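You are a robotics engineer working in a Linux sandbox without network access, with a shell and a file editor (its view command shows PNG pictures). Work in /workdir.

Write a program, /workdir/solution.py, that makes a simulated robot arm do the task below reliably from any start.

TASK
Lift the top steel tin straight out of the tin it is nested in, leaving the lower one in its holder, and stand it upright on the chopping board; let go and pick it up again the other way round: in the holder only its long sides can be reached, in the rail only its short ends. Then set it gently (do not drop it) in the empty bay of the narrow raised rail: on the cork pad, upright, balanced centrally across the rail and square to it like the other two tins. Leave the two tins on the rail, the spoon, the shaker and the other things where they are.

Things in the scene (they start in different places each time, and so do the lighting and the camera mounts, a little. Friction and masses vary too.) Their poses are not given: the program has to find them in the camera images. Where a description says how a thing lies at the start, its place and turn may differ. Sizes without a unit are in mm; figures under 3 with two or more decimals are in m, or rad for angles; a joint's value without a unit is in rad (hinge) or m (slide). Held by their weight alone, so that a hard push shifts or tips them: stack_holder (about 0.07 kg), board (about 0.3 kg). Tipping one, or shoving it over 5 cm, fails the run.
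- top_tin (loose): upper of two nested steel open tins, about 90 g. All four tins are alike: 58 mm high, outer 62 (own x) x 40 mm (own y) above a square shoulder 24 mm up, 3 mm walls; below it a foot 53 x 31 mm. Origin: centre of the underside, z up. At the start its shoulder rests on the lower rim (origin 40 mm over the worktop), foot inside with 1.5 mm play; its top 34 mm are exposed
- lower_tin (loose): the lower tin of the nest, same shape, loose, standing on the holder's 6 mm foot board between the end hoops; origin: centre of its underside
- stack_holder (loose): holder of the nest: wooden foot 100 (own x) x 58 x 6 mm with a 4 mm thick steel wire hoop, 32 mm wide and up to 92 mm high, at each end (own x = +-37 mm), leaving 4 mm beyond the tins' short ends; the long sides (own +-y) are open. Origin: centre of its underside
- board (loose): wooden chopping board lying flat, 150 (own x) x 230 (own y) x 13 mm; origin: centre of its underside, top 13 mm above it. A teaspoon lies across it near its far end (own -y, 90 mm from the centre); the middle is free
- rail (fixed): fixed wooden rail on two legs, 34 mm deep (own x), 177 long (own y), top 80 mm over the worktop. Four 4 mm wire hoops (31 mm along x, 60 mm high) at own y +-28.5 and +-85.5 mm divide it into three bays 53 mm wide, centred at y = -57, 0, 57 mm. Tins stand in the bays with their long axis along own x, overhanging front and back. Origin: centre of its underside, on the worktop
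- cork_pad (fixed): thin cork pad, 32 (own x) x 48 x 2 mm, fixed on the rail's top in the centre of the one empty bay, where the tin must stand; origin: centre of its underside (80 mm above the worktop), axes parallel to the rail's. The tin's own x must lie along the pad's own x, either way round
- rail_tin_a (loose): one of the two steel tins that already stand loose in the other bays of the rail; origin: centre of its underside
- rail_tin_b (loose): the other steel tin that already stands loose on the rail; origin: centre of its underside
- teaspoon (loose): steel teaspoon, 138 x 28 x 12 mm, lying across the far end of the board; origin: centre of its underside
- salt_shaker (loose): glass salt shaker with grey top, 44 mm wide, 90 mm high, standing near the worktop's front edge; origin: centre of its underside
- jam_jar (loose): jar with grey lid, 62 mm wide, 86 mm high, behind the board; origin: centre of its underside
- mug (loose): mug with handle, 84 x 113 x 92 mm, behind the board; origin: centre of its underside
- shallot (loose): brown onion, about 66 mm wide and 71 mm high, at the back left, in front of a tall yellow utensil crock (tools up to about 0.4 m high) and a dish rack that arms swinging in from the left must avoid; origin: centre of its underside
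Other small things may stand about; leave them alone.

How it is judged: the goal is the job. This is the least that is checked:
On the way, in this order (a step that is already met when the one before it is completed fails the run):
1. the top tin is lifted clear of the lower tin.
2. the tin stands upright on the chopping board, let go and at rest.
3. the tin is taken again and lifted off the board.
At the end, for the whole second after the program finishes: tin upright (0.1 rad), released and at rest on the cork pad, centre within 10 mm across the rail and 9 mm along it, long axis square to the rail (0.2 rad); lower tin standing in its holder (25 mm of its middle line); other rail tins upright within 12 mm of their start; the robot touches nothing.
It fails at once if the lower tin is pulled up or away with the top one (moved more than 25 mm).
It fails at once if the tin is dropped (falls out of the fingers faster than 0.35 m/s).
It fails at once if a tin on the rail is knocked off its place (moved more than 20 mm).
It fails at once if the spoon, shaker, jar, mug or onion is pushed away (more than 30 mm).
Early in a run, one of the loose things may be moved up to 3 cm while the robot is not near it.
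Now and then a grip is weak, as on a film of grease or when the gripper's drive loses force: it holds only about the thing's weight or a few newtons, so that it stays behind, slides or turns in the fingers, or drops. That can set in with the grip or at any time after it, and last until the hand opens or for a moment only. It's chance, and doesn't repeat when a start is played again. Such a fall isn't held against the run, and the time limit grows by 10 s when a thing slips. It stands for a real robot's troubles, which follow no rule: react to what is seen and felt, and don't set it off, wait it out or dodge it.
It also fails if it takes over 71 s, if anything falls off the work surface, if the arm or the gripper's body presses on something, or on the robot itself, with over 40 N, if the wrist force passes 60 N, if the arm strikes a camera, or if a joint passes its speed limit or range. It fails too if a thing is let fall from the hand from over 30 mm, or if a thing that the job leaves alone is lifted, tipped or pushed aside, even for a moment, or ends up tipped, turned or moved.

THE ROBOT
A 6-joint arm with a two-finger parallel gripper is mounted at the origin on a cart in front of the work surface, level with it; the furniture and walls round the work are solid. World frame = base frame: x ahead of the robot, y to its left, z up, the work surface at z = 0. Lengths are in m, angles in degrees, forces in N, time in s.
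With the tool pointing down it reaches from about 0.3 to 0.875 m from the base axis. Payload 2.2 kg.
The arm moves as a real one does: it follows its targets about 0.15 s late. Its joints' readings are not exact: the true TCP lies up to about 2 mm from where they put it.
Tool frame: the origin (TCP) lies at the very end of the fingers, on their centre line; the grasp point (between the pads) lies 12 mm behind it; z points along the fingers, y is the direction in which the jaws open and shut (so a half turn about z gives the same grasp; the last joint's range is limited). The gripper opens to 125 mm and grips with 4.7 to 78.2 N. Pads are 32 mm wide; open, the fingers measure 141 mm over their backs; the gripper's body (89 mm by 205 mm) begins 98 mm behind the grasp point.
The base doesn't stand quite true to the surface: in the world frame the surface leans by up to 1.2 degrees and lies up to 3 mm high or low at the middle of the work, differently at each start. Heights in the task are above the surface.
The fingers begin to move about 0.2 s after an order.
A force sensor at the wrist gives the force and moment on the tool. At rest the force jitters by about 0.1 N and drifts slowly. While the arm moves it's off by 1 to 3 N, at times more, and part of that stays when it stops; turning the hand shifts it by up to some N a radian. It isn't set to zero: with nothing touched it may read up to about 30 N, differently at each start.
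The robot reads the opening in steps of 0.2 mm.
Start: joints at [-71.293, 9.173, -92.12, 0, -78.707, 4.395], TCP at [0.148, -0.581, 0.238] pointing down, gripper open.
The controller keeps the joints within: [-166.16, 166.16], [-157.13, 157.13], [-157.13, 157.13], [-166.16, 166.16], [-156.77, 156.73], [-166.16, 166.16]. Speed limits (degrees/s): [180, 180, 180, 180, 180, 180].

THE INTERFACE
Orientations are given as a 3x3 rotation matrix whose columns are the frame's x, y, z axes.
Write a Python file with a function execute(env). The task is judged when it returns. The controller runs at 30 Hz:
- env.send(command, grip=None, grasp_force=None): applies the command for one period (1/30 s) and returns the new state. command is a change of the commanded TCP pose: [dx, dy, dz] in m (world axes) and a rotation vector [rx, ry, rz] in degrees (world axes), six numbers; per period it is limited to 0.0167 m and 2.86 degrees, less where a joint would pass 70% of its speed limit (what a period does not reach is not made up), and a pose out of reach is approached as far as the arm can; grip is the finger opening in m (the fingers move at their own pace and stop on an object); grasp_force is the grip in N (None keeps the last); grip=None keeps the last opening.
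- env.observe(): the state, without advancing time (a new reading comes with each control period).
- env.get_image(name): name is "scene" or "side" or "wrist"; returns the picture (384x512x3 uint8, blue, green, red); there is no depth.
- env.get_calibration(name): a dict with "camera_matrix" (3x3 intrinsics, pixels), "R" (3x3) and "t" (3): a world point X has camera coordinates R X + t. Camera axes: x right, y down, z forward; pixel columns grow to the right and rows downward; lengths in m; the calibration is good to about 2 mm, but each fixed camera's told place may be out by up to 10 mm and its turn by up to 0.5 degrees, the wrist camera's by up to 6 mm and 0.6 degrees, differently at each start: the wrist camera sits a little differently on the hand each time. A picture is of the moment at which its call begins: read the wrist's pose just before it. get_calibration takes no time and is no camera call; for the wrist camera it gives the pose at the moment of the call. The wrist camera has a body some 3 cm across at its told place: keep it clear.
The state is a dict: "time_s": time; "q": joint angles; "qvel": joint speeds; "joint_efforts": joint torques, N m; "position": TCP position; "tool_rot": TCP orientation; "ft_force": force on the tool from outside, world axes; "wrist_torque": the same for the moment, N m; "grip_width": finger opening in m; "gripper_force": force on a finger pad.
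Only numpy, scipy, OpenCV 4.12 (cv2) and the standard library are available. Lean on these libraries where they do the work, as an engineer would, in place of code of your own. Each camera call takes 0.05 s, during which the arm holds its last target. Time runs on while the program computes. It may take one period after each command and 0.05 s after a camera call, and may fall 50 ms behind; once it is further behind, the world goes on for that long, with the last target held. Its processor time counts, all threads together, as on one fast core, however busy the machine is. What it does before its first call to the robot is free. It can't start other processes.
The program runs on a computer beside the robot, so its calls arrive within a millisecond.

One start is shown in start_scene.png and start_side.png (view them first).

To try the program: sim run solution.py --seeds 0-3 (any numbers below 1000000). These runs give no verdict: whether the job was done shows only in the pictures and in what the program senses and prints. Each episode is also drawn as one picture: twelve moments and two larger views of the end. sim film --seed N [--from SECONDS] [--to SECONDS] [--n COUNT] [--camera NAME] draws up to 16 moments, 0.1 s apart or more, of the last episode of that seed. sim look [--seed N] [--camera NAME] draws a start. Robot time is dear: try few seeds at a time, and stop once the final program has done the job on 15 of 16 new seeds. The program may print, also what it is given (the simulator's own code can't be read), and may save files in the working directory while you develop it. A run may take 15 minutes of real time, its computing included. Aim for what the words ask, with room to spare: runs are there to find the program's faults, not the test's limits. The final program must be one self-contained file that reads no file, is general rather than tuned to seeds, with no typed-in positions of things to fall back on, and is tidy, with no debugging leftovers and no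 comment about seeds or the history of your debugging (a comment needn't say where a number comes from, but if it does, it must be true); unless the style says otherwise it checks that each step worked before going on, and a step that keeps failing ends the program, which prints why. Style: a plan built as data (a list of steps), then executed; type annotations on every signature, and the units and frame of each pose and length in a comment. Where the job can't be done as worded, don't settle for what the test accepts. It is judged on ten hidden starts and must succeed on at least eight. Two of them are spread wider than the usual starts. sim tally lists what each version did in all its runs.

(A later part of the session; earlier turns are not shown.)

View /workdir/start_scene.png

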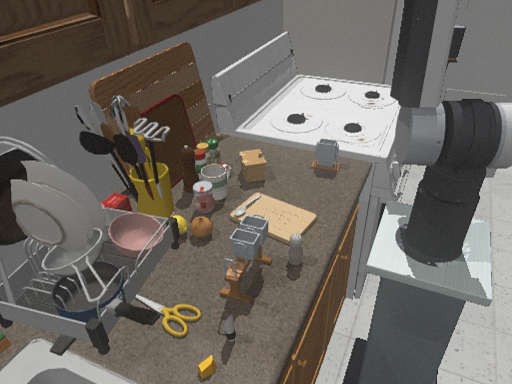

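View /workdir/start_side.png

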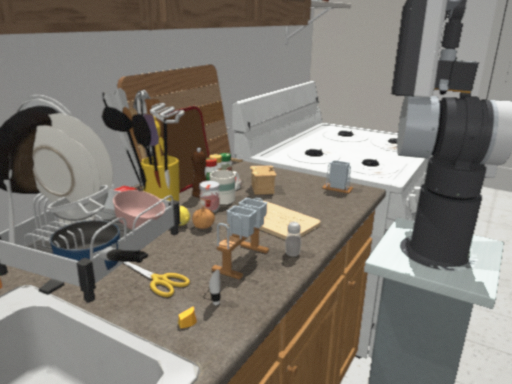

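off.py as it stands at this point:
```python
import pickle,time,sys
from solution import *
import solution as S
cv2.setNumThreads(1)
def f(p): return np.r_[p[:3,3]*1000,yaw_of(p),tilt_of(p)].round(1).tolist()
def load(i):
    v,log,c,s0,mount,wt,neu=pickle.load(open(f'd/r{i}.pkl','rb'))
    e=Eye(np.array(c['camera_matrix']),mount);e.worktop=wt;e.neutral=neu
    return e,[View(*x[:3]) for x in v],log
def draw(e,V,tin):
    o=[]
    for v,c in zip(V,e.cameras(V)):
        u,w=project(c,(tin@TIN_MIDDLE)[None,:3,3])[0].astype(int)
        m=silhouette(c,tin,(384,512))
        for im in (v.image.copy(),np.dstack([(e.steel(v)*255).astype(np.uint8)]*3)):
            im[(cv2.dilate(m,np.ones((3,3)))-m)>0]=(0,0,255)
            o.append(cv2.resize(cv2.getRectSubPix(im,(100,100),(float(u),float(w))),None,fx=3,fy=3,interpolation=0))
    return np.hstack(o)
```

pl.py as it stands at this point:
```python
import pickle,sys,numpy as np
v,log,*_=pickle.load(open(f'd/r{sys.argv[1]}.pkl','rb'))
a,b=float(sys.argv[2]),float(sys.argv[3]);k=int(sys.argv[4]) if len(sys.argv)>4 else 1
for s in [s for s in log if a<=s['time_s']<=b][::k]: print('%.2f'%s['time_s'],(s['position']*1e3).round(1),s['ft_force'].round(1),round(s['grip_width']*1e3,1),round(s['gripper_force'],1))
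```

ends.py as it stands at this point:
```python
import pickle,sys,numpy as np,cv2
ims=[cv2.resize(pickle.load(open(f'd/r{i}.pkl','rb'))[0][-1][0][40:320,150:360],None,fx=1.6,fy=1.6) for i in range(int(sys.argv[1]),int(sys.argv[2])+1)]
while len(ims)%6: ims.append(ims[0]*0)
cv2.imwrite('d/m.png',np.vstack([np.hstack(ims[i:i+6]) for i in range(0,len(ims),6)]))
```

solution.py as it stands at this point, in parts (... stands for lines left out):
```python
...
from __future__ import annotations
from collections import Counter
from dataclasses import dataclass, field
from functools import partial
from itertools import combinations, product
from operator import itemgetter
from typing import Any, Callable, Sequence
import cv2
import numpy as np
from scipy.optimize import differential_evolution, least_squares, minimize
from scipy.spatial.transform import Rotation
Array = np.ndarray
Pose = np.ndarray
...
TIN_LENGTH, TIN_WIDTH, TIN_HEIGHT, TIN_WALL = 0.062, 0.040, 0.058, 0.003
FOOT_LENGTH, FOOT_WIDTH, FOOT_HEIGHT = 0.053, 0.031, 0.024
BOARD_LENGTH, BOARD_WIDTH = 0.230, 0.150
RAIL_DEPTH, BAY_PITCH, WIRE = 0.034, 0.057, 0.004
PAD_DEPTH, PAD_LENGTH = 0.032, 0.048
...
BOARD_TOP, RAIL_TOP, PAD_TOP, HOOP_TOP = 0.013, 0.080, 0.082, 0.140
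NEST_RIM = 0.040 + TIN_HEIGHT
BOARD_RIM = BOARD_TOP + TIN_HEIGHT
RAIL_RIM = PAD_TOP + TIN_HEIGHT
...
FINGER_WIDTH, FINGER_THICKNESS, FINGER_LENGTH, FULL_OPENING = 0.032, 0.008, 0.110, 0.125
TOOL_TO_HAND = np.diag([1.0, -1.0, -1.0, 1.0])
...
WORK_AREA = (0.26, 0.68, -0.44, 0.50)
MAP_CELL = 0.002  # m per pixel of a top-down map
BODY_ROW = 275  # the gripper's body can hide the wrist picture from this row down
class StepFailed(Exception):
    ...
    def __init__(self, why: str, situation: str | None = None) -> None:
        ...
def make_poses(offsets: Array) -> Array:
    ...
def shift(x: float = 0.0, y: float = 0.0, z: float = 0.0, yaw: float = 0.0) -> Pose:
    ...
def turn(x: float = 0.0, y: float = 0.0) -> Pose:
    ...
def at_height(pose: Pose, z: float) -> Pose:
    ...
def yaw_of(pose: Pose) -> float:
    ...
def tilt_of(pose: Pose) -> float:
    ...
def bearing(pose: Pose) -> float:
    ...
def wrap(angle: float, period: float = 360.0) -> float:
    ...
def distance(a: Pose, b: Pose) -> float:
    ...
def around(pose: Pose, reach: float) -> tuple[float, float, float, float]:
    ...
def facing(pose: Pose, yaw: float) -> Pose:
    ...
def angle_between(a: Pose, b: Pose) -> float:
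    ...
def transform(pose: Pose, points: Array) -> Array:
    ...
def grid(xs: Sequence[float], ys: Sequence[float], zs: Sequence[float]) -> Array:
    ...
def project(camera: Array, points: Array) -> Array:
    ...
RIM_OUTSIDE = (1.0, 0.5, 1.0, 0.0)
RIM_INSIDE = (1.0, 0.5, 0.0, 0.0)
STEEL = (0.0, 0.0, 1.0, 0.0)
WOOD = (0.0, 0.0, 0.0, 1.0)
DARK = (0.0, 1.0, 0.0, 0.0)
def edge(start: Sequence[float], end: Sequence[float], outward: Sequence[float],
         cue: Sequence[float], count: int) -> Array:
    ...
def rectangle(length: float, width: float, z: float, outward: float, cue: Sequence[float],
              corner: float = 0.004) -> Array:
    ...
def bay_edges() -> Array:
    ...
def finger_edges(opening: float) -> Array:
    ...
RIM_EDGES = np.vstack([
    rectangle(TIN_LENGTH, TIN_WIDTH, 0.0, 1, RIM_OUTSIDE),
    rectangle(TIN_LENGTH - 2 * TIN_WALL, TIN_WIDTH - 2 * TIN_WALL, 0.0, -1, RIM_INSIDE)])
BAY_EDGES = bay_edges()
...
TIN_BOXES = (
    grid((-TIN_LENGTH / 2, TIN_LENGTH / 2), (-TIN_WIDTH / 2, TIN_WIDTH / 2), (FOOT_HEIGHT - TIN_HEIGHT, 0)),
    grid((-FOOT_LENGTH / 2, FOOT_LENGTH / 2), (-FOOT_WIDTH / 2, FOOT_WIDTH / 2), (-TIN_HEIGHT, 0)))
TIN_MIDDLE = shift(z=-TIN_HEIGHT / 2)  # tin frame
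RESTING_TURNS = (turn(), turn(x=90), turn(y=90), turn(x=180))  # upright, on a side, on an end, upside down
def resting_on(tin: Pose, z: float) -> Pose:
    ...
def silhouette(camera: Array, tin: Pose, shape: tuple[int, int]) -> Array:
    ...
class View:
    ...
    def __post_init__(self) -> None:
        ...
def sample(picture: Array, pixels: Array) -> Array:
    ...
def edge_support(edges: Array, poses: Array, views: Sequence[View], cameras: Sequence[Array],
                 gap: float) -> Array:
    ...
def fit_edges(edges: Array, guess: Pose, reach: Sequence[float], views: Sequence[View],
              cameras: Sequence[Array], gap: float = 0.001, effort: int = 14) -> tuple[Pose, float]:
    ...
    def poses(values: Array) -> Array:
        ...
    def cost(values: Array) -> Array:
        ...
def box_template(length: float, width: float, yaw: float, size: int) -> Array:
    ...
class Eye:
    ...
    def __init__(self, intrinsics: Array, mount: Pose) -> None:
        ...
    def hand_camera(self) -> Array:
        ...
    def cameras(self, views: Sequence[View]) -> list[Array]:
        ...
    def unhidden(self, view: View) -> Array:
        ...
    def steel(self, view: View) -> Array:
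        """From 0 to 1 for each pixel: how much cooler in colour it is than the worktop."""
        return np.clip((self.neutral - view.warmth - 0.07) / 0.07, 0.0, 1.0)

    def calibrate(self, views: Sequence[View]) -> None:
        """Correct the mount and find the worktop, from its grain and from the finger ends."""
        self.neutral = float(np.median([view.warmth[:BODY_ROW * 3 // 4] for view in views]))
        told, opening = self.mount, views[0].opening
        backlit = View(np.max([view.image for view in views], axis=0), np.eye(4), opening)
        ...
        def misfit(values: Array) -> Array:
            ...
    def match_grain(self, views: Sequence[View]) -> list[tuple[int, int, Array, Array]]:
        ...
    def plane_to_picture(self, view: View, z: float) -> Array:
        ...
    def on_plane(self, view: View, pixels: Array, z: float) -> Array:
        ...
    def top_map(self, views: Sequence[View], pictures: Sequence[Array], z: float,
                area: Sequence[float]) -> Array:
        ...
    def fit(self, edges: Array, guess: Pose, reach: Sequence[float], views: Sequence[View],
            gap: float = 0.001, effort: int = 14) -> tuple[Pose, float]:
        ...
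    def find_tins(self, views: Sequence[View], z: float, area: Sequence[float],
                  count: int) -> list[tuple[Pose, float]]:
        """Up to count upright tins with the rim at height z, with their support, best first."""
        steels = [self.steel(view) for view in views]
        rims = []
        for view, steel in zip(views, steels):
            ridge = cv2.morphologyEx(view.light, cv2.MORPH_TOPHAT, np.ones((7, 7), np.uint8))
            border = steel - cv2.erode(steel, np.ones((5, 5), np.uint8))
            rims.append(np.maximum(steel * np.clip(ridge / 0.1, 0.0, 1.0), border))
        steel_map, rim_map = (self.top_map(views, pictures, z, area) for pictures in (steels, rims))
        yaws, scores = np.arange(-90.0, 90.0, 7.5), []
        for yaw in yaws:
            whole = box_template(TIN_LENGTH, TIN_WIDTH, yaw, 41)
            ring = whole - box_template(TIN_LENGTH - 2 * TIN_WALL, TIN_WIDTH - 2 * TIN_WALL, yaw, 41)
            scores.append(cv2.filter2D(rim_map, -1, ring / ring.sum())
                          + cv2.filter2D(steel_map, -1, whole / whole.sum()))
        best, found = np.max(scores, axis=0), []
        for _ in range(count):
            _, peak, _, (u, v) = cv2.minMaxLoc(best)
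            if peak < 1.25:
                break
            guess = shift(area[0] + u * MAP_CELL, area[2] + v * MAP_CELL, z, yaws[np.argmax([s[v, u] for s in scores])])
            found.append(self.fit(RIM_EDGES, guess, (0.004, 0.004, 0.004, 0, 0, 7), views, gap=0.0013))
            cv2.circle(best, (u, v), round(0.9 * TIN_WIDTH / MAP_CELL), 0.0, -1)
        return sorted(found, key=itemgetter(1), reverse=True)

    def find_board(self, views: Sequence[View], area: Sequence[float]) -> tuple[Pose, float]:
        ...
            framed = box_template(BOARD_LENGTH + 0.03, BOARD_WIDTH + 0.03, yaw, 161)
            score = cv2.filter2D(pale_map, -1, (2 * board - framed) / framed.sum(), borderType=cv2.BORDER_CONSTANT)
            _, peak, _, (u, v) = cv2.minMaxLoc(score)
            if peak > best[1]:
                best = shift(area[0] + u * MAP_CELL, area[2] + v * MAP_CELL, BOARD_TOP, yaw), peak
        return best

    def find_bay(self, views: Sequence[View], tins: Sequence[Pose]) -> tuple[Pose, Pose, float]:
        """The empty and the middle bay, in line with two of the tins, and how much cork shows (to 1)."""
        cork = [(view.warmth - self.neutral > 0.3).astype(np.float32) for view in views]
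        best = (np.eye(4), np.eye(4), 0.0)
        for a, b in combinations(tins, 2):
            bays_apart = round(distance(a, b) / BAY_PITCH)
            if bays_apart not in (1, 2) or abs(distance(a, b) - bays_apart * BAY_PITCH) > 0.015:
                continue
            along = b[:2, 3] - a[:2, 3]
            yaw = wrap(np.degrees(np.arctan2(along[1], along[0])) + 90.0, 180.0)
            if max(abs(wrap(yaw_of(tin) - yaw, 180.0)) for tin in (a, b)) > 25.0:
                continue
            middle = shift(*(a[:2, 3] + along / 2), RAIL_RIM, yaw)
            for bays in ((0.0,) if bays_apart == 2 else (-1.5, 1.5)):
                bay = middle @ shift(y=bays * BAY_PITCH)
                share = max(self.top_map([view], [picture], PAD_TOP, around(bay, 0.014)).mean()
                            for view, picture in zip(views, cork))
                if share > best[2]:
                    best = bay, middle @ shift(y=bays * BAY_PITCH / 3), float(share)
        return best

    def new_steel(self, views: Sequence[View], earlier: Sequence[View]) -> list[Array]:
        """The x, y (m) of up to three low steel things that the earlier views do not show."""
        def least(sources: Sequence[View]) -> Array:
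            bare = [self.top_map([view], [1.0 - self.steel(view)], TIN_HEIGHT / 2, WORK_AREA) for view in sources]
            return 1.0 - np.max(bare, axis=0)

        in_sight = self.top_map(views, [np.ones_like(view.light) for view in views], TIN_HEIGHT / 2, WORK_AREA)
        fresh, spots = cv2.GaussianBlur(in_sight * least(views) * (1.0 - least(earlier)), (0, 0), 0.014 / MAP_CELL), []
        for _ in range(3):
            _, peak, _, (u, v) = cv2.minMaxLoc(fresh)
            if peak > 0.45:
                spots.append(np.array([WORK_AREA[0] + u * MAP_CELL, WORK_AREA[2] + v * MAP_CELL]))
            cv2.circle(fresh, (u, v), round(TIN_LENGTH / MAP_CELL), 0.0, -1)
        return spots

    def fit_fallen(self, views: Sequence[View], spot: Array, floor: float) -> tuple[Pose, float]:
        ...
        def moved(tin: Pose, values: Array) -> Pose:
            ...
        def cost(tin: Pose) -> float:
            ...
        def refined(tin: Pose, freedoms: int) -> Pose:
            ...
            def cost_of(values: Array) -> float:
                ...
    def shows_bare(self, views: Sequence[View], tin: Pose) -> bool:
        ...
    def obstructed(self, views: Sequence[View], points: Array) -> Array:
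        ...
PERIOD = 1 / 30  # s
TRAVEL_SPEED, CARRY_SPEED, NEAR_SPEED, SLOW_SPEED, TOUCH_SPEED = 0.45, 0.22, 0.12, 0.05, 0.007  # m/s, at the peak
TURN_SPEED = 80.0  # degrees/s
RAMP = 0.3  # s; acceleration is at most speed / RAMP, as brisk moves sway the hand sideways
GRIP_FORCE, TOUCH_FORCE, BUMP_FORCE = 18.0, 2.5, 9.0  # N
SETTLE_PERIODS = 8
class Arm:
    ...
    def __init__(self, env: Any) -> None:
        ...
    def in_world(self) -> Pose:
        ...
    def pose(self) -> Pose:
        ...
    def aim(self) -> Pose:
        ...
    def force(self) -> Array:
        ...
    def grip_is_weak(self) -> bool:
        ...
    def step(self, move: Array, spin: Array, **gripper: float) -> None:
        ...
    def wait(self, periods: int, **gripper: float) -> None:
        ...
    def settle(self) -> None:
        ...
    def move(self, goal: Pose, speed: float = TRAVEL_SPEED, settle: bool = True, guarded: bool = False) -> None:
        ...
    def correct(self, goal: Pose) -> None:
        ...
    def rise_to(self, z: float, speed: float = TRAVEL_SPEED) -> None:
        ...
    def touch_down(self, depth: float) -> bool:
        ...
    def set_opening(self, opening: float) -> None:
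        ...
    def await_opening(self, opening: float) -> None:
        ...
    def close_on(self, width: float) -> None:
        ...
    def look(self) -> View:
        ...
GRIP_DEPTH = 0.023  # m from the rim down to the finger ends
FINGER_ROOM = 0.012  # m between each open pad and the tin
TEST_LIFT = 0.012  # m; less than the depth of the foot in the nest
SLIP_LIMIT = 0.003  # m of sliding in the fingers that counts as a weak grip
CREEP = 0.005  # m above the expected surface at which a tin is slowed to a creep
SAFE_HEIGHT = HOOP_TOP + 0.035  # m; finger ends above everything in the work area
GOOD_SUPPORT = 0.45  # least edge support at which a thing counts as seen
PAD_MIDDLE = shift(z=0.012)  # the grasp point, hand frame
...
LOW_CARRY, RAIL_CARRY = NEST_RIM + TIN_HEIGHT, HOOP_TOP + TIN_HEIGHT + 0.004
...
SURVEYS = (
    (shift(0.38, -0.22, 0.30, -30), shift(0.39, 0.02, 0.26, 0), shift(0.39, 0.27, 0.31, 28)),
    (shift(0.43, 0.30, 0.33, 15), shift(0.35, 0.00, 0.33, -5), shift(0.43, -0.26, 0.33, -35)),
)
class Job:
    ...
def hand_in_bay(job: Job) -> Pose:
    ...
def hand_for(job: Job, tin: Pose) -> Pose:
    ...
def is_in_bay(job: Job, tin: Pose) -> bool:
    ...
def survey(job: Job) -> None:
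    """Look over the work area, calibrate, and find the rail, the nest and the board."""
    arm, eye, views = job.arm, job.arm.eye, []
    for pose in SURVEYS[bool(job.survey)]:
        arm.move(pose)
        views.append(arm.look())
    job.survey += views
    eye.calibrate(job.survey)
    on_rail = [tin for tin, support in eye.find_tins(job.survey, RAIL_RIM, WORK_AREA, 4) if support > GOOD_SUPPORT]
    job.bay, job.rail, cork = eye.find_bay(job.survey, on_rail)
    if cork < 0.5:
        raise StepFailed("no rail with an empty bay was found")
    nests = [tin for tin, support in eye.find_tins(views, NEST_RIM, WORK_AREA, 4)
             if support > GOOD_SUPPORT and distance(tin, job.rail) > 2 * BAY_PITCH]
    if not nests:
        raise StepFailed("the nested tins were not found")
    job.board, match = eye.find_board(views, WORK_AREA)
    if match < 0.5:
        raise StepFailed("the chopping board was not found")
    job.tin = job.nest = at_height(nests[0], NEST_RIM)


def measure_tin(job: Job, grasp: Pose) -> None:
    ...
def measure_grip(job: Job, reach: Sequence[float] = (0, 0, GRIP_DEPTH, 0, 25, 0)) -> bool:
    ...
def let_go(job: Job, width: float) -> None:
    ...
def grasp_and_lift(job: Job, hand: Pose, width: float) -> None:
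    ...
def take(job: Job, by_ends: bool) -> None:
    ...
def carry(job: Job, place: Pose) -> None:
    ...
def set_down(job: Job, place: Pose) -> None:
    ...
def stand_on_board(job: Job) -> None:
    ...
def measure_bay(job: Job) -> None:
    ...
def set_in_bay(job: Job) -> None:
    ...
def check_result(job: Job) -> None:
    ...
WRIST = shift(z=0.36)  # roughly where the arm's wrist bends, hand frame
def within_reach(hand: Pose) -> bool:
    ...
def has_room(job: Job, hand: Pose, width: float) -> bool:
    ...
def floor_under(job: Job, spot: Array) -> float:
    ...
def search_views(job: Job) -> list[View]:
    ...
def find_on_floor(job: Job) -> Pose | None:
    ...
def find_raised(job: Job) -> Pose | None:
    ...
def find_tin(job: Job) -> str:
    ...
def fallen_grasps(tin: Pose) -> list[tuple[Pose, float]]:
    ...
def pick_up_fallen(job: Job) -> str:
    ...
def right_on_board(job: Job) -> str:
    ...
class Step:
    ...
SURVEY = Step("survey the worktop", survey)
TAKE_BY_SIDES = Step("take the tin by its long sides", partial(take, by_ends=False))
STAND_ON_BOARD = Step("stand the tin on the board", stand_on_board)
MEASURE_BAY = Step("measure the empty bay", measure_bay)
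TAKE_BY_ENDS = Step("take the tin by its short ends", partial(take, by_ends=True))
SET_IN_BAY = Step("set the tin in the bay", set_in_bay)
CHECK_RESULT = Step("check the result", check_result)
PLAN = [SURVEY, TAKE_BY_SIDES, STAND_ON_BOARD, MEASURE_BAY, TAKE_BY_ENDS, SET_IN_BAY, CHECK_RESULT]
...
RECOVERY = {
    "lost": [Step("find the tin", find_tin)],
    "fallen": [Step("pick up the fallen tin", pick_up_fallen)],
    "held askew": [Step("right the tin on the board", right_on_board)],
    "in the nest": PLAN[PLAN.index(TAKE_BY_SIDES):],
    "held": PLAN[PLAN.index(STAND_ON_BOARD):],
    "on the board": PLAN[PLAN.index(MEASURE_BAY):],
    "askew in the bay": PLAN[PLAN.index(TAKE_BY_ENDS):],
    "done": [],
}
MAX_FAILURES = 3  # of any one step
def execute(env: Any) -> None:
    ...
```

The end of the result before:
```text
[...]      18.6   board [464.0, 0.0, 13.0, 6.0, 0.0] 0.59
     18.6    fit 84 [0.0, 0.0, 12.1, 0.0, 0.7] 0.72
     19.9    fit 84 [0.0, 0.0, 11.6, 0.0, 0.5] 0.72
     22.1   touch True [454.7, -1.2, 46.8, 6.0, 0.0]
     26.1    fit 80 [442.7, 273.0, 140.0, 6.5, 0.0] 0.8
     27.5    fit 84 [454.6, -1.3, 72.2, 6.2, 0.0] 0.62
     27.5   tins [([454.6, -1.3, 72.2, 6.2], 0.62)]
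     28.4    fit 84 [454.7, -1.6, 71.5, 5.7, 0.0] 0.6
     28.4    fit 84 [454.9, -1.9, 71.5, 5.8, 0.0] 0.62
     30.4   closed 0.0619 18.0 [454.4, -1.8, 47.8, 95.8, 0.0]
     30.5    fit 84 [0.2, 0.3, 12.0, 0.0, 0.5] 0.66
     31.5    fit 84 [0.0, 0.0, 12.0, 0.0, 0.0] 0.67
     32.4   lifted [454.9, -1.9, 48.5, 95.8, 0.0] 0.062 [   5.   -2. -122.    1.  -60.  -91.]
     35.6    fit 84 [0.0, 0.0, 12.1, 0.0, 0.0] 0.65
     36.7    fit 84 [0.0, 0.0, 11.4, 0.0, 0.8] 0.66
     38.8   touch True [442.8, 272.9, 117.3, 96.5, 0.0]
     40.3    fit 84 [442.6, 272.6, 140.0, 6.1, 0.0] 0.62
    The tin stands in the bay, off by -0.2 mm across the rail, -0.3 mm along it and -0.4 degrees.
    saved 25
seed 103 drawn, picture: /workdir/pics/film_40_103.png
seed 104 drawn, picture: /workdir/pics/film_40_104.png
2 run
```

```bash
cd /workdir; cat > t3.py <<'E'
from off import *
e,V,log=load(24)
ims=[V[k].image[:320] for k in (7,9,11,12)]
def ch(v,e): return cv2.applyColorMap(np.clip((v.warmth-e.neutral+.4)*255/1.0,0,255).astype(np.uint8),cv2.COLORMAP_TURBO)[:320]
r=[np.hstack(ims),np.hstack([ch(V[k],e) for k in (7,9,11,12)])]
print(e.neutral,V[11].image[150,250],V[11].warmth[140:160:4,240:280:8]-e.neutral)
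e,V,log=load(25);r+=[np.hstack([V[k].image[:320] for k in (0,1,2,3)]),np.hstack([ch(V[k],e) for k in (0,1,2,3)])]
cv2.imwrite('d/m.png',np.vstack(r))
E
python3 t3.py; python3 pl.py 24 15 18.8 4
```

View /workdir/d/m.png

```text
0.16644811630249023 [199 200 197] [[-0.11009502 -0.16081429 -0.11625814 -0.16644812 -0.15731573]
 [-0.17606354 -0.17606354 -0.17126751 -0.17611027 -0.17575073]
 [-0.17124414 -0.17606354 -0.17606354 -0.18104696 -0.18097639]
 [-0.18083668 -0.18083668 -0.18567944 -0.1809063  -0.176157  ]
 [-0.17601728 -0.16644812 -0.15346098 -0.11552811 -0.11477613]]
15.01 [425.9  19.4 151. ] [1.5 3.1 7.2] 40.0 18.0
15.14 [424.8  28.4 149.8] [0.3 2.6 7.2] 40.0 18.0
15.28 [425.   31.7 149.6] [0.3 2.5 7.9] 40.0 18.0
15.41 [425.4  32.1 149.9] [0.6 2.2 7.9] 40.0 18.0
15.64 [425.7  32.3 149.9] [-0.4  2.4  8.1] 40.0 18.0
15.78 [428.5  33.  146.5] [1.7 2.2 9.1] 40.0 18.0
15.91 [427.2  33.  133.6] [0.7 3.6 7.4] 40.0 18.0
16.04 [426.9  33.1 117.1] [1.1 1.4 7.8] 40.0 18.0
16.18 [426.9  33.2  99.9] [-0.2  2.4  7.2] 40.0 18.0
16.31 [427.   33.4  84.7] [0.8 2.5 6.6] 40.0 18.0
16.44 [427.   33.5  74.6] [0.4 2.1 7.7] 40.0 18.0
16.57 [427.6  33.6  71.7] [0.5 2.1 7.9] 40.0 18.0
16.76 [428.2  33.9  71.5] [1.  2.5 8.1] 40.0 18.0
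16.89 [428.1  33.9  71. ] [0.3 2.4 7.8] 40.0 18.0
17.02 [427.9  33.9  69. ] [0.3 2.5 8.1] 40.0 18.0
17.16 [427.5  33.9  65.1] [0.5 2.4 8.1] 40.0 18.0
17.29 [427.1  33.8  60.5] [0.6 2.6 8.1] 40.0 18.0
17.43 [426.8  33.8  56. ] [0.3 2.2 7.5] 40.0 18.0
17.56 [426.6  33.8  52.4] [0.5 2.6 7.8] 40.0 18.0
17.69 [426.5  33.8  50.6] [0.6 2.6 7.6] 40.0 18.0
17.82 [426.8  33.6  50.4] [0.6 2.4 7.9] 40.0 18.0
17.96 [426.9  33.5  50.4] [0.6 2.4 7.9] 40.0 18.0
18.09 [426.8  33.4  49.6] [0.4 2.5 7.8] 40.0 18.0
18.23 [426.7  33.3  48.6] [0.7 2.4 7.7] 40.0 18.0
18.36 [426.8  33.3  47.9] [0.2 2.6 8.4] 40.0 18.0
18.49 [427.   33.3  47.9] [-0.7  2.6 15.2] 40.0 18.0
18.62 [427.1  33.3  47.9] [-0.8  2.5 15.3] 40.0 18.0
18.76 [427.4  33.4  47.5] [2.4 2.7 8.5] 43.1 0.0
```

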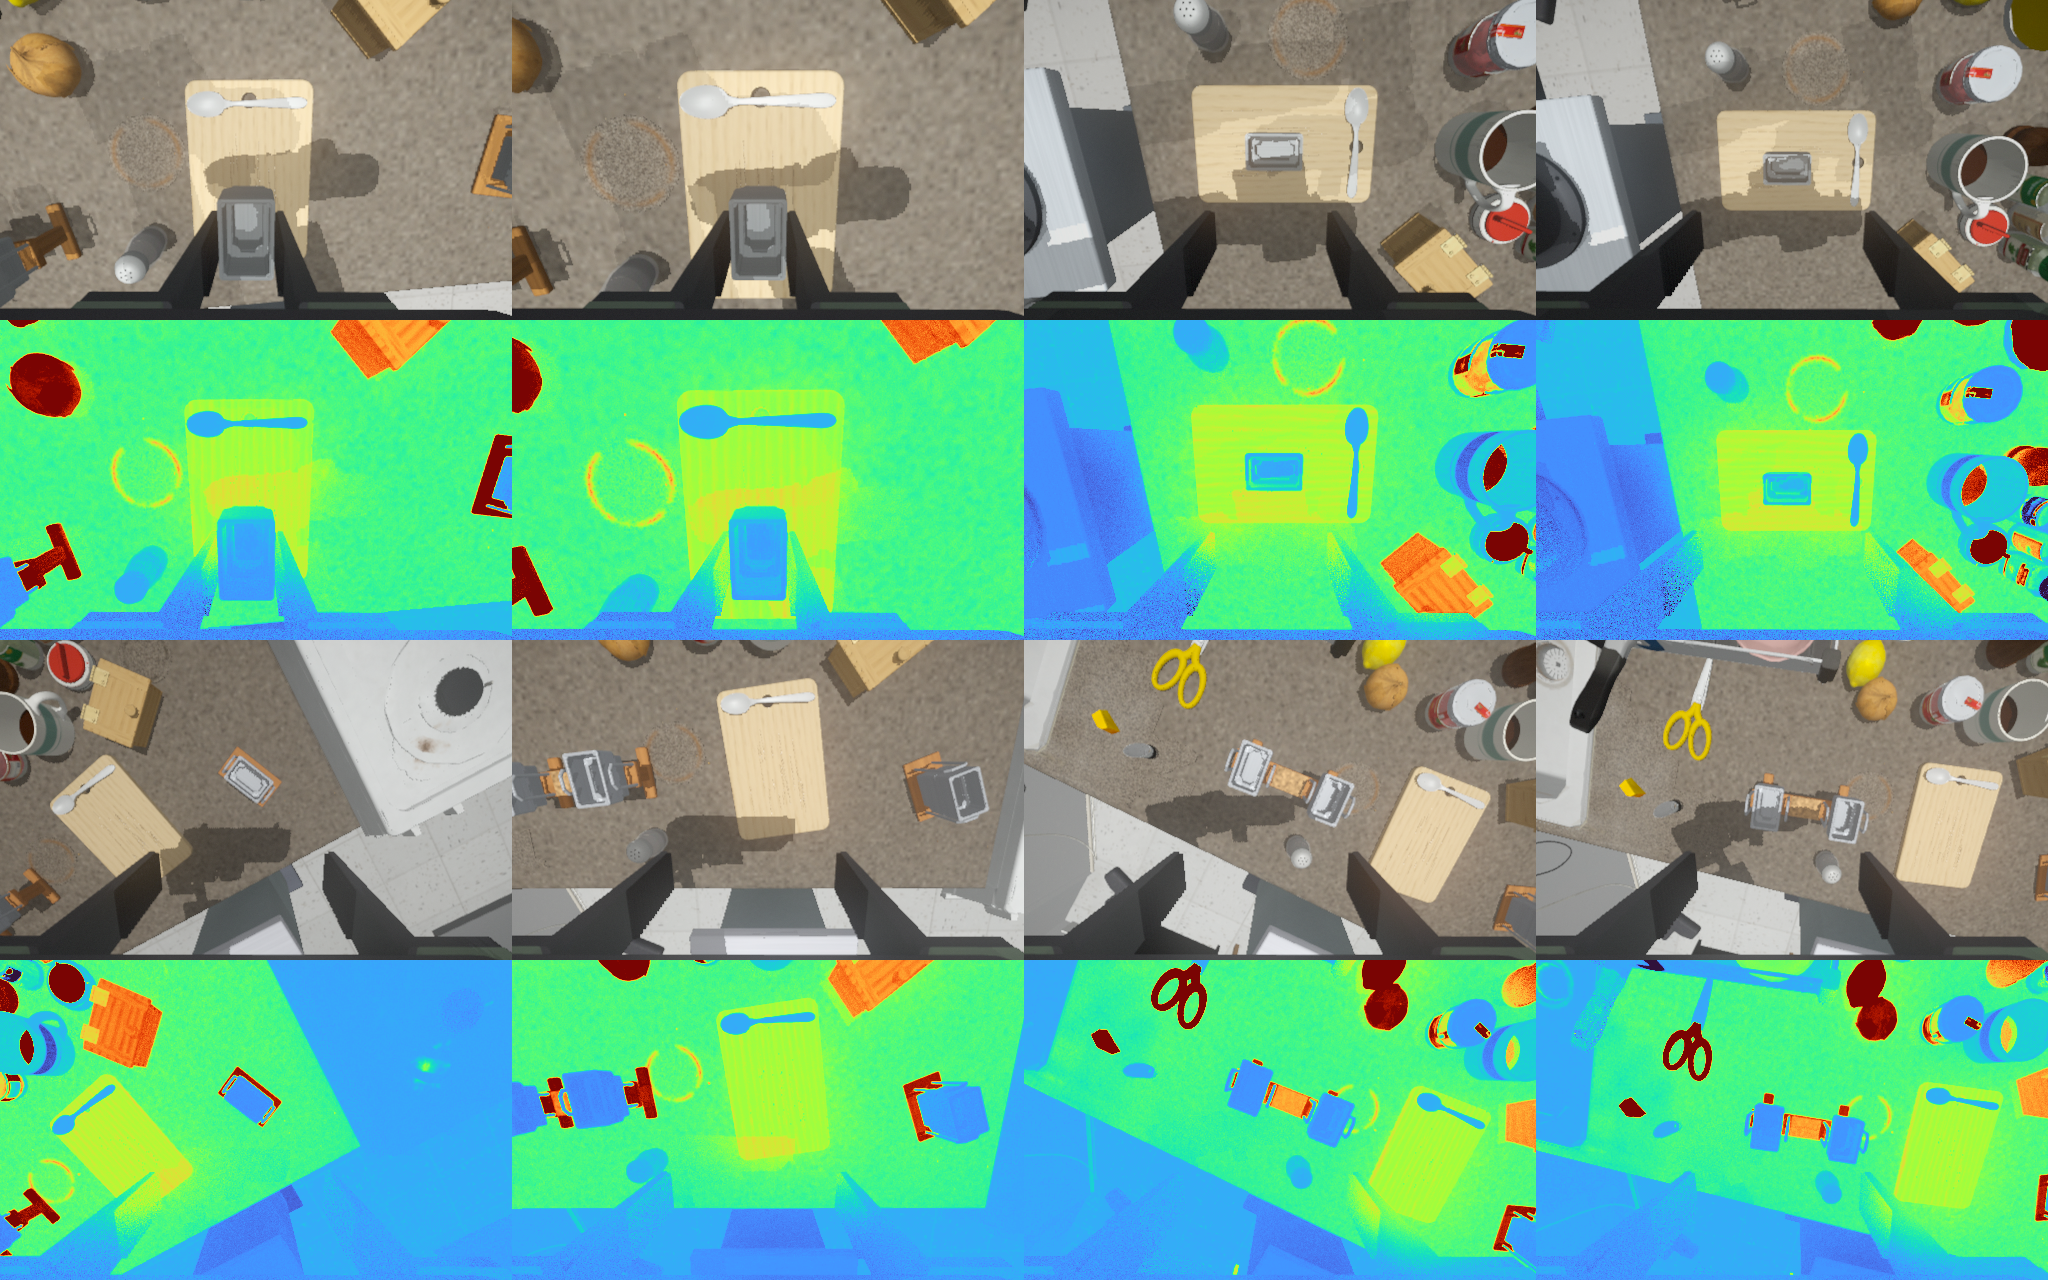

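```bash
cd /workdir; cp solution.py v1.py; python3 - <<'E'
s=open('solution.py').read()
def r(a,b):
    global s
    assert s.count(a)==1,(s.count(a),a)
    s=s.replace(a,b)
r('''than the worktop."""
        return np.clip((self.neutral - view.warmth - 0.07) / 0.07, 0.0, 1.0)
''','''than the worktop.

        Glare from the bright board warms the colour of what is near it, which is allowed for.
        """
        warmth = view.warmth - self.neutral
        glare = 0.6 * cv2.blur(np.clip(warmth, 0.0, 0.15), (91, 91))
        return np.clip((glare - warmth - 0.055) / 0.06, 0.0, 1.0)
''')
r("if peak < 1.25:","if peak < 1.0:")
a=s.index("    def find_bay");b=s.index("    def new_steel")
s=s[:a]+'''    def find_bay(self, views: Sequence[View], tins: Sequence[Pose]) -> tuple[Pose, Pose, float]:
        """The empty and the middle bay, in line with two of the tins, and how sure that is (to 1)."""
        cork = [np.clip((view.warmth - self.neutral - 0.12) / 0.2, 0.0, 1.0) for view in views]
        best = (np.eye(4), np.eye(4), 0.0)
        for a, b in combinations(tins, 2):
            bays_apart = round(distance(a, b) / BAY_PITCH)
            if bays_apart not in (1, 2) or abs(distance(a, b) - bays_apart * BAY_PITCH) > 0.015:
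                continue
            along = b[:2, 3] - a[:2, 3]
            yaw = wrap(np.degrees(np.arctan2(along[1], along[0])) + 90.0, 180.0)
            if max(abs(wrap(yaw_of(tin) - yaw, 180.0)) for tin in (a, b)) > 25.0:
                continue
            between = shift(*(a[:2, 3] + along / 2), RAIL_RIM, yaw)
            for bays in ((0.0,) if bays_apart == 2 else (-1.5, 1.5)):
                bay = between @ shift(y=bays * BAY_PITCH)
                share = max(self.top_map([view], [picture], PAD_TOP, around(bay, 0.014)).mean()
                            for view, picture in zip(views, cork))
                support = max(self.fit(BAY_EDGES, bay, (0.005, 0.005, 0, 0, 0, 5), [view], 0.0013)[1] for view in views)
                if share * support > best[2]:
                    best = bay, between @ shift(y=bays * BAY_PITCH / 3), float(share * support)
        return best

'''+s[b:]
r('''job.bay, job.rail, cork = eye.find_bay(job.survey, on_rail)
    if cork < 0.5:''','''job.bay, job.rail, certainty = eye.find_bay(job.survey, on_rail)
    if certainty < 0.2:''')
open('solution.py','w').write(s)
E
cat > t4.py <<'E'
from off import *
import sys
K=float(sys.argv[1]);G=float(sys.argv[2])
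def glare(v):
    im=v.image.astype(np.float32)/255;lin=im**2.2
    w=np.clip(im.max(2,keepdims=True)-.6,0,1)/.4
    out=(G*(lin+K*cv2.GaussianBlur(lin*w,(0,0),30)+K*.05))**(1/2.2)
    return View(np.clip(out*255,0,255).astype(np.uint8),v.hand,v.opening)
import inspect
src=inspect.getsource(Eye.find_bay).replace("                if share * support > best","                LOG.append((round(float(share),2),round(support,2)))\n                if share * support > best")
import textwrap;LOG=[];exec(textwrap.dedent(src));Eye.find_bay=find_bay
for i in list(range(0,13))+list(range(15,23))+[24,25]:
    e,V,log=load(i);V=[glare(v) for v in V];m0=e.mount.copy();S3=V[:3]
    v,_,c,s0,*_=pickle.load(open(f'd/r{i}.pkl','rb'));T=np.eye(4);T[:3,:3]=s0['tool_rot'];T[:3,3]=s0['position'];E=np.eye(4);E[:3,:3]=c['R'];E[:3,3]=c['t']
    e=Eye(e.intrinsics,np.linalg.inv(E@T@TOOL_TO_HAND));e.calibrate(S3);LOG.clear()
    R=e.find_tins(S3,RAIL_RIM,WORK_AREA,4);bay,rail,c=e.find_bay(S3,[t for t,s in R if s>GOOD_SUPPORT])
    N=[(t,s) for t,s in e.find_tins(S3,NEST_RIM,WORK_AREA,4) if distance(t,rail)>.114]
    b,m=e.find_board(S3,WORK_AREA)
    B=[]
    for v in V[8:]:
        h=np.linalg.inv(e.worktop)@v.hand
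        if abs(v.opening-.086)<.002 and abs(h[2,3]-.175)<.003 and distance(h,b)<.09:
            B=e.find_tins([v],BOARD_RIM,around(b,.08),3);t,mm=e.fit_fallen([v],B[0][0][:2,3],.013) if B else (0,0);B=[round(s,2) for _,s in B]+['sil',round(mm,2)];break
    print(i,((e.mount-m0)[:3,3]*1e3).round(1),[round(s,2) for _,s in R],LOG,f(bay)[:2],'N',[round(s,2) for _,s in N],'B',round(m,2),B,flush=True)
E
export OMP_NUM_THREADS=1; python3 t4.py 0 1 > a.txt & python3 t4.py .2 1 > b.txt & python3 t4.py 0.05 .35 > c.txt; wait; cat a.txt; echo; cat b.txt; echo; cat c.txt
```

```text
0 [-0.2  0.  -0. ] [0.85, 0.82, 0.43, 0.25] [(0.0, 0.27), (0.86, 0.75)] [439.3, -151.3] N [0.83, 0.42] B 0.86 [0.83, 'sil', 0.99]
1 [ 0.  -0.1  0. ] [0.83, 0.77, 0.32, 0.23] [(1.0, 0.77)] [444.6, 335.9] N [0.75, 0.42] B 0.84 [0.81, 'sil', 0.97]
2 [ 0.1 -0.   0.1] [0.82, 0.73, 0.71, 0.33] [(0.0, 0.31), (0.99, 0.77)] [388.9, -177.4] N [0.69, 0.33] B 0.89 [0.83, 'sil', 0.99]
3 [-0.1  0.  -0.1] [0.81, 0.77, 0.31, 0.21] [(0.0, 0.3), (1.0, 0.79)] [437.2, -175.0] N [0.76, 0.2] B 0.85 [0.77, 'sil', 0.99]
4 [-0.1 -0.   0. ] [0.77, 0.73, 0.63, 0.23] [(0.0, 0.23), (1.0, 0.77)] [484.1, -206.6] N [0.74, 0.25] B 0.85 [0.81, 'sil', 0.98]
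5 [ 0.1  0.2 -0.4] [0.84, 0.78, 0.7, 0.34] [(1.0, 0.81), (0.0, 0.27)] [439.1, 192.7] N [0.79, 0.44] B 0.85 [0.79, 'sil', 0.97]
6 [ 0.2 -0.  -0. ] [0.79, 0.64, 0.32, 0.22] [(1.0, 0.75)] [441.6, 306.2] N [0.75, 0.44] B 0.85 [0.63, 'sil', 0.97]
7 [-0. -0. -0.] [0.8, 0.78, 0.46, 0.32] [(1.0, 0.69), (0.74, 0.36)] [462.5, -328.2] N [0.79, 0.21] B 0.85 [0.78, 'sil', 0.97]
8 [ 0.   0.  -0.1] [0.83, 0.82, 0.31, 0.24] [(0.0, 0.25), (0.92, 0.8)] [414.3, -145.9] N [0.74, 0.25] B 0.86 [0.79, 'sil', 0.97]
9 [ 0.1 -0.  -0.2] [0.81, 0.77, 0.76, 0.32] [(0.8, 0.35), (0.86, 0.64)] [490.3, 400.6] N [0.75, 0.22] B 0.87 [0.78, 'sil', 0.97]
10 [ 0.2  0.1 -0.3] [0.73, 0.71, 0.32, 0.25] [(1.0, 0.77), (0.0, 0.3)] [383.8, 198.0] N [0.69, 0.23] B 0.86 [0.74, 'sil', 0.98]
11 [ 0.   0.1 -0.2] [0.75, 0.74, 0.66, 0.3] [(0.0, 0.0), (1.0, 0.8)] [513.5, -219.7] N [0.64, 0.27] B 0.87 [0.76, 'sil', 0.96]
12 [0. 0. 0.] [0.85, 0.84, 0.45, 0.3] [(1.0, 0.84)] [442.9, -284.3] N [0.82, 0.3] B 0.86 []
15 [-0.  -0.1  0.1] [0.82, 0.76, 0.31, 0.3] [(0.98, 0.84)] [522.0, -265.3] N [0.73, 0.27] B 0.87 [0.81, 'sil', 0.99]
16 [0.1 0.  0.1] [0.81, 0.76, 0.5, 0.26] [(0.91, 0.79), (0.25, 0.39)] [482.9, 264.8] N [0.75, 0.44] B 0.87 [0.73, 'sil', 0.97]
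17 [ 0.1 -0.   0.1] [0.76, 0.75, 0.75, 0.28] [(0.98, 0.7), (0.0, 0.29)] [438.3, 299.8] N [0.77, 0.27] B 0.85 [0.83, 'sil', 0.96]
18 [-0.   0.  -0.1] [0.81, 0.81, 0.46, 0.34] [(1.0, 0.82), (0.0, 0.3)] [408.4, 191.2] N [0.85, 0.29] B 0.86 [0.78, 'sil', 0.98]
19 [ 0.1 -0.1  0. ] [0.79, 0.76, 0.33, 0.17] [(1.0, 0.83)] [484.8, 222.0] N [0.85, 0.22] B 0.85 [0.8, 'sil', 0.97]
20 [-0.   0.1 -0.1] [0.82, 0.73, 0.46, 0.26] [(1.0, 0.83)] [528.3, 255.0] N [0.79, 0.26] B 0.87 [0.82, 'sil', 0.98]
21 [ 0.1 -0.1  0. ] [0.79, 0.76, 0.33, 0.17] [(1.0, 0.83)] [484.8, 222.0] N [0.85, 0.22] B 0.85 [0.8, 'sil', 0.97]
22 [ 0.1 -0.   0. ] [0.82, 0.81, 0.32, 0.23] [(1.0, 0.78)] [422.2, 253.7] N [0.83, 0.37] B 0.87 [0.76, 'sil', 0.98]
24 [0. 0. 0.] [0.76, 0.75, 0.46, 0.32] [(0.76, 0.4), (0.89, 0.64)] [375.9, 414.3] N [0.78, 0.18] B 0.86 [0.76, 'sil', 0.93]
25 [ 0.3 -0.2 -0.2] [0.82, 0.77, 0.4, 0.26] [(0.9, 0.79)] [442.7, 273.4] N [0.81, 0.4] B 0.85 [0.62, 'sil', 0.97]

0 [0.4 0.  0.6] [0.84, 0.82, 0.42, 0.24] [(0.0, 0.24), (0.85, 0.73)] [439.6, -151.4] N [0.82, 0.41] B 0.86 [0.81, 'sil', 0.99]
1 [ 0.2 -0.1  0.5] [0.82, 0.76, 0.31, 0.23] [(0.99, 0.75)] [444.8, 335.7] N [0.74, 0.38] B 0.84 [0.79, 'sil', 0.97]
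2 [ 0.2 -0.1  1.4] [0.81, 0.72, 0.7, 0.33] [(0.0, 0.3), (0.99, 0.76)] [390.0, -177.6] N [0.75, 0.44] B 0.89 [0.8, 'sil', 0.99]
3 [ 0.  -0.1  0.1] [0.8, 0.76, 0.3, 0.22] [(0.0, 0.28), (0.98, 0.78)] [436.9, -175.2] N [0.75, 0.19] B 0.85 [0.75, 'sil', 0.98]
4 [ 0.1 -0.1  0.9] [0.78, 0.76, 0.62, 0.23] [(0.0, 0.22), (1.0, 0.75)] [483.2, -206.8] N [0.73, 0.23] B 0.84 [0.79, 'sil', 0.99]
5 [ 0.2 -0.   0.4] [0.83, 0.77, 0.69, 0.33] [(1.0, 0.79), (0.0, 0.26)] [439.1, 192.6] N [0.78, 0.43] B 0.85 [0.77, 'sil', 0.99]
6 [ 0.1 -0.1  0.5] [0.78, 0.63, 0.31, 0.22] [(0.96, 0.72)] [441.6, 306.1] N [0.74, 0.42] B 0.85 [0.6, 'sil', 0.9]
7 [ 0.3 -0.1  1. ] [0.79, 0.76, 0.43, 0.31] [(1.0, 0.7), (0.71, 0.36)] [462.8, -328.3] N [0.78, 0.19] B 0.86 [0.75, 'sil', 0.99]
8 [0.1 0.  0.3] [0.82, 0.81, 0.3, 0.23] [(0.0, 0.23), (0.91, 0.78)] [414.4, -146.0] N [0.74, 0.23] B 0.86 [0.77, 'sil', 0.97]
9 [-0.  -0.   0.2] [0.79, 0.76, 0.75, 0.31] [(0.77, 0.33), (0.85, 0.63)] [490.6, 400.6] N [0.74, 0.31] B 0.88 [0.74, 'sil', 0.97]
10 [ 0.2 -0.   0.4] [0.72, 0.69, 0.31, 0.23] [(1.0, 0.75), (0.0, 0.29)] [383.9, 197.9] N [0.68, 0.21] B 0.86 [0.71, 'sil', 0.97]
11 [ 0.  -0.1  0.4] [0.74, 0.73, 0.64, 0.32] [(0.0, 0.0), (1.0, 0.78)] [513.4, -220.2] N [0.63, 0.32] B 0.87 [0.74, 'sil', 0.96]
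12 [0.2 0.1 1.1] [0.85, 0.83, 0.44, 0.29] [(0.99, 0.82)] [443.1, -284.1] N [0.81, 0.26] B 0.86 []
15 [ 0.2 -0.1  0.7] [0.81, 0.75, 0.46, 0.29] [(0.97, 0.82)] [522.1, -265.5] N [0.71, 0.25] B 0.87 [0.79, 'sil', 0.99]
16 [ 0.1 -0.1  0.7] [0.79, 0.75, 0.48, 0.24] [(0.85, 0.77), (0.24, 0.37)] [483.3, 264.7] N [0.75, 0.42] B 0.87 [0.7, 'sil', 0.95]
17 [ 0.2 -0.   1.1] [0.75, 0.74, 0.73, 0.31] [(0.96, 0.69), (0.0, 0.28)] [438.1, 299.9] N [0.77] B 0.84 [0.81, 'sil', 0.98]
18 [ 0.3 -0.   0.7] [0.8, 0.8, 0.44, 0.31] [(0.98, 0.79), (0.0, 0.28)] [408.5, 191.4] N [0.85, 0.27] B 0.86 [0.76, 'sil', 0.99]
19 [ 0.3 -0.1  0.9] [0.78, 0.75, 0.32, 0.17] [(1.0, 0.82)] [485.0, 222.0] N [0.84, 0.2] B 0.85 [0.77, 'sil', 0.97]
20 [0.1 0.  0.8] [0.81, 0.72, 0.33, 0.26] [(0.99, 0.81)] [528.4, 255.2] N [0.78, 0.33] B 0.87 [0.79, 'sil', 0.98]
21 [ 0.3 -0.1  0.9] [0.78, 0.75, 0.32, 0.17] [(1.0, 0.82)] [485.0, 222.0] N [0.84, 0.2] B 0.85 [0.77, 'sil', 0.97]
22 [ 0.3 -0.1  1.3] [0.81, 0.8, 0.32, 0.17] [(1.0, 0.76)] [422.5, 253.5] N [0.82, 0.31] B 0.87 [0.74, 'sil', 0.99]
24 [0.1 0.1 0.4] [0.75, 0.74, 0.45, 0.31] [(0.66, 0.39), (0.85, 0.64)] [376.0, 414.4] N [0.77, 0.18] B 0.87 [0.73, 'sil', 0.89]
25 [ 0.4 -0.3 -0.1] [0.81, 0.77, 0.39, 0.3] [(0.83, 0.77)] [442.8, 273.5] N [0.81, 0.38] B 0.86 [0.59, 'sil', 0.96]

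0 [0.2 0.1 0.3] [0.84, 0.82, 0.42, 0.25] [(0.0, 0.25), (0.86, 0.74)] [439.7, -151.5] N [0.82, 0.41] B 0.86 [0.82, 'sil', 0.99]
1 [ 0.  -0.1  0.1] [0.83, 0.76, 0.31, 0.23] [(0.99, 0.76)] [444.7, 335.6] N [0.74, 0.38] B 0.84 [0.8, 'sil', 0.97]
2 [ 0.  -0.1  0.9] [0.81, 0.72, 0.7, 0.33] [(0.0, 0.31), (0.99, 0.76)] [390.4, -177.9] N [0.68, 0.27] B 0.89 [0.82, 'sil', 0.99]
3 [ 0. -0.  0.] [0.81, 0.76, 0.31, 0.22] [(0.0, 0.29), (1.0, 0.78)] [437.0, -175.2] N [0.75, 0.2] B 0.85 [0.76, 'sil', 0.99]
4 [ 0.1 -0.1  0.5] [0.76, 0.73, 0.62, 0.23] [(0.0, 0.22), (1.0, 0.76)] [484.2, -206.8] N [0.74, 0.25] B 0.85 [0.8, 'sil', 0.99]
5 [0.1 0.  0.2] [0.83, 0.78, 0.7, 0.34] [(1.0, 0.8), (0.0, 0.26)] [439.2, 192.5] N [0.79, 0.43] B 0.85 [0.78, 'sil', 0.98]
6 [ 0.1 -0.1  0.3] [0.79, 0.63, 0.32, 0.21] [(0.98, 0.73)] [441.5, 306.2] N [0.74, 0.42] B 0.85 [0.62, 'sil', 0.95]
7 [ 0.2 -0.   0.7] [0.8, 0.77, 0.45, 0.3] [(1.0, 0.69), (0.72, 0.36)] [462.6, -328.2] N [0.78, 0.21] B 0.85 [0.76, 'sil', 0.98]
8 [ 0.   0.1 -0.1] [0.82, 0.81, 0.31, 0.24] [(0.0, 0.24), (0.92, 0.79)] [414.3, -145.9] N [0.74, 0.25] B 0.86 [0.78, 'sil', 0.97]
9 [ 0.  -0.1 -0. ] [0.8, 0.76, 0.75, 0.26] [(0.79, 0.33), (0.85, 0.63)] [490.6, 400.7] N [0.74, 0.32] B 0.87 [0.76, 'sil', 0.97]
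10 [ 0.2 -0.   0.3] [0.72, 0.7, 0.32, 0.24] [(1.0, 0.76), (0.0, 0.29)] [384.0, 197.9] N [0.69, 0.22] B 0.86 [0.73, 'sil', 0.98]
11 [-0.1 -0.1  0.3] [0.74, 0.73, 0.65, 0.32] [(0.0, 0.0), (1.0, 0.79)] [513.8, -220.2] N [0.63, 0.32] B 0.87 [0.75, 'sil', 0.96]
12 [0.2 0.1 1.2] [0.85, 0.84, 0.44, 0.29] [(0.99, 0.83)] [443.0, -284.3] N [0.81, 0.29] B 0.86 []
15 [ 0.1 -0.1  0.5] [0.81, 0.76, 0.3, 0.29] [(0.97, 0.83)] [522.2, -265.3] N [0.71, 0.25] B 0.87 [0.8, 'sil', 0.99]
16 [ 0.1 -0.1  0.4] [0.8, 0.76, 0.48, 0.23] [(0.87, 0.78), (0.24, 0.38)] [483.1, 264.7] N [0.75, 0.43] B 0.87 [0.72, 'sil', 0.97]
17 [ 0.1 -0.   0.3] [0.75, 0.74, 0.74, 0.27] [(0.97, 0.69), (0.0, 0.28)] [438.1, 300.1] N [0.77, 0.27] B 0.85 [0.82, 'sil', 0.97]
18 [ 0.1 -0.   0.2] [0.81, 0.8, 0.45, 0.33] [(0.99, 0.8), (0.0, 0.29)] [408.6, 191.4] N [0.85, 0.28] B 0.86 [0.77, 'sil', 0.99]
19 [ 0.2 -0.   0.7] [0.78, 0.75, 0.32, 0.17] [(1.0, 0.82)] [484.8, 222.1] N [0.84, 0.21] B 0.85 [0.78, 'sil', 0.97]
20 [0.  0.  0.3] [0.81, 0.72, 0.34, 0.26] [(1.0, 0.82)] [528.2, 255.0] N [0.78, 0.34] B 0.87 [0.81, 'sil', 0.97]
21 [ 0.2 -0.   0.7] [0.78, 0.75, 0.32, 0.17] [(1.0, 0.82)] [484.8, 222.1] N [0.84, 0.21] B 0.85 [0.78, 'sil', 0.97]
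22 [ 0.1 -0.2  0.5] [0.81, 0.8, 0.31, 0.23] [(1.0, 0.77)] [422.3, 253.4] N [0.82, 0.34] B 0.87 [0.75, 'sil', 0.99]
24 [ 0.  -0.   0.1] [0.75, 0.74, 0.45, 0.32] [(0.73, 0.39), (0.86, 0.64)] [375.9, 414.3] N [0.77, 0.18] B 0.86 [0.75, 'sil', 0.91]
25 [ 0.4 -0.3 -0. ] [0.81, 0.77, 0.4, 0.3] [(0.85, 0.78)] [442.7, 273.3] N [0.81, 0.38] B 0.86 [0.6, 'sil', 0.96]
```

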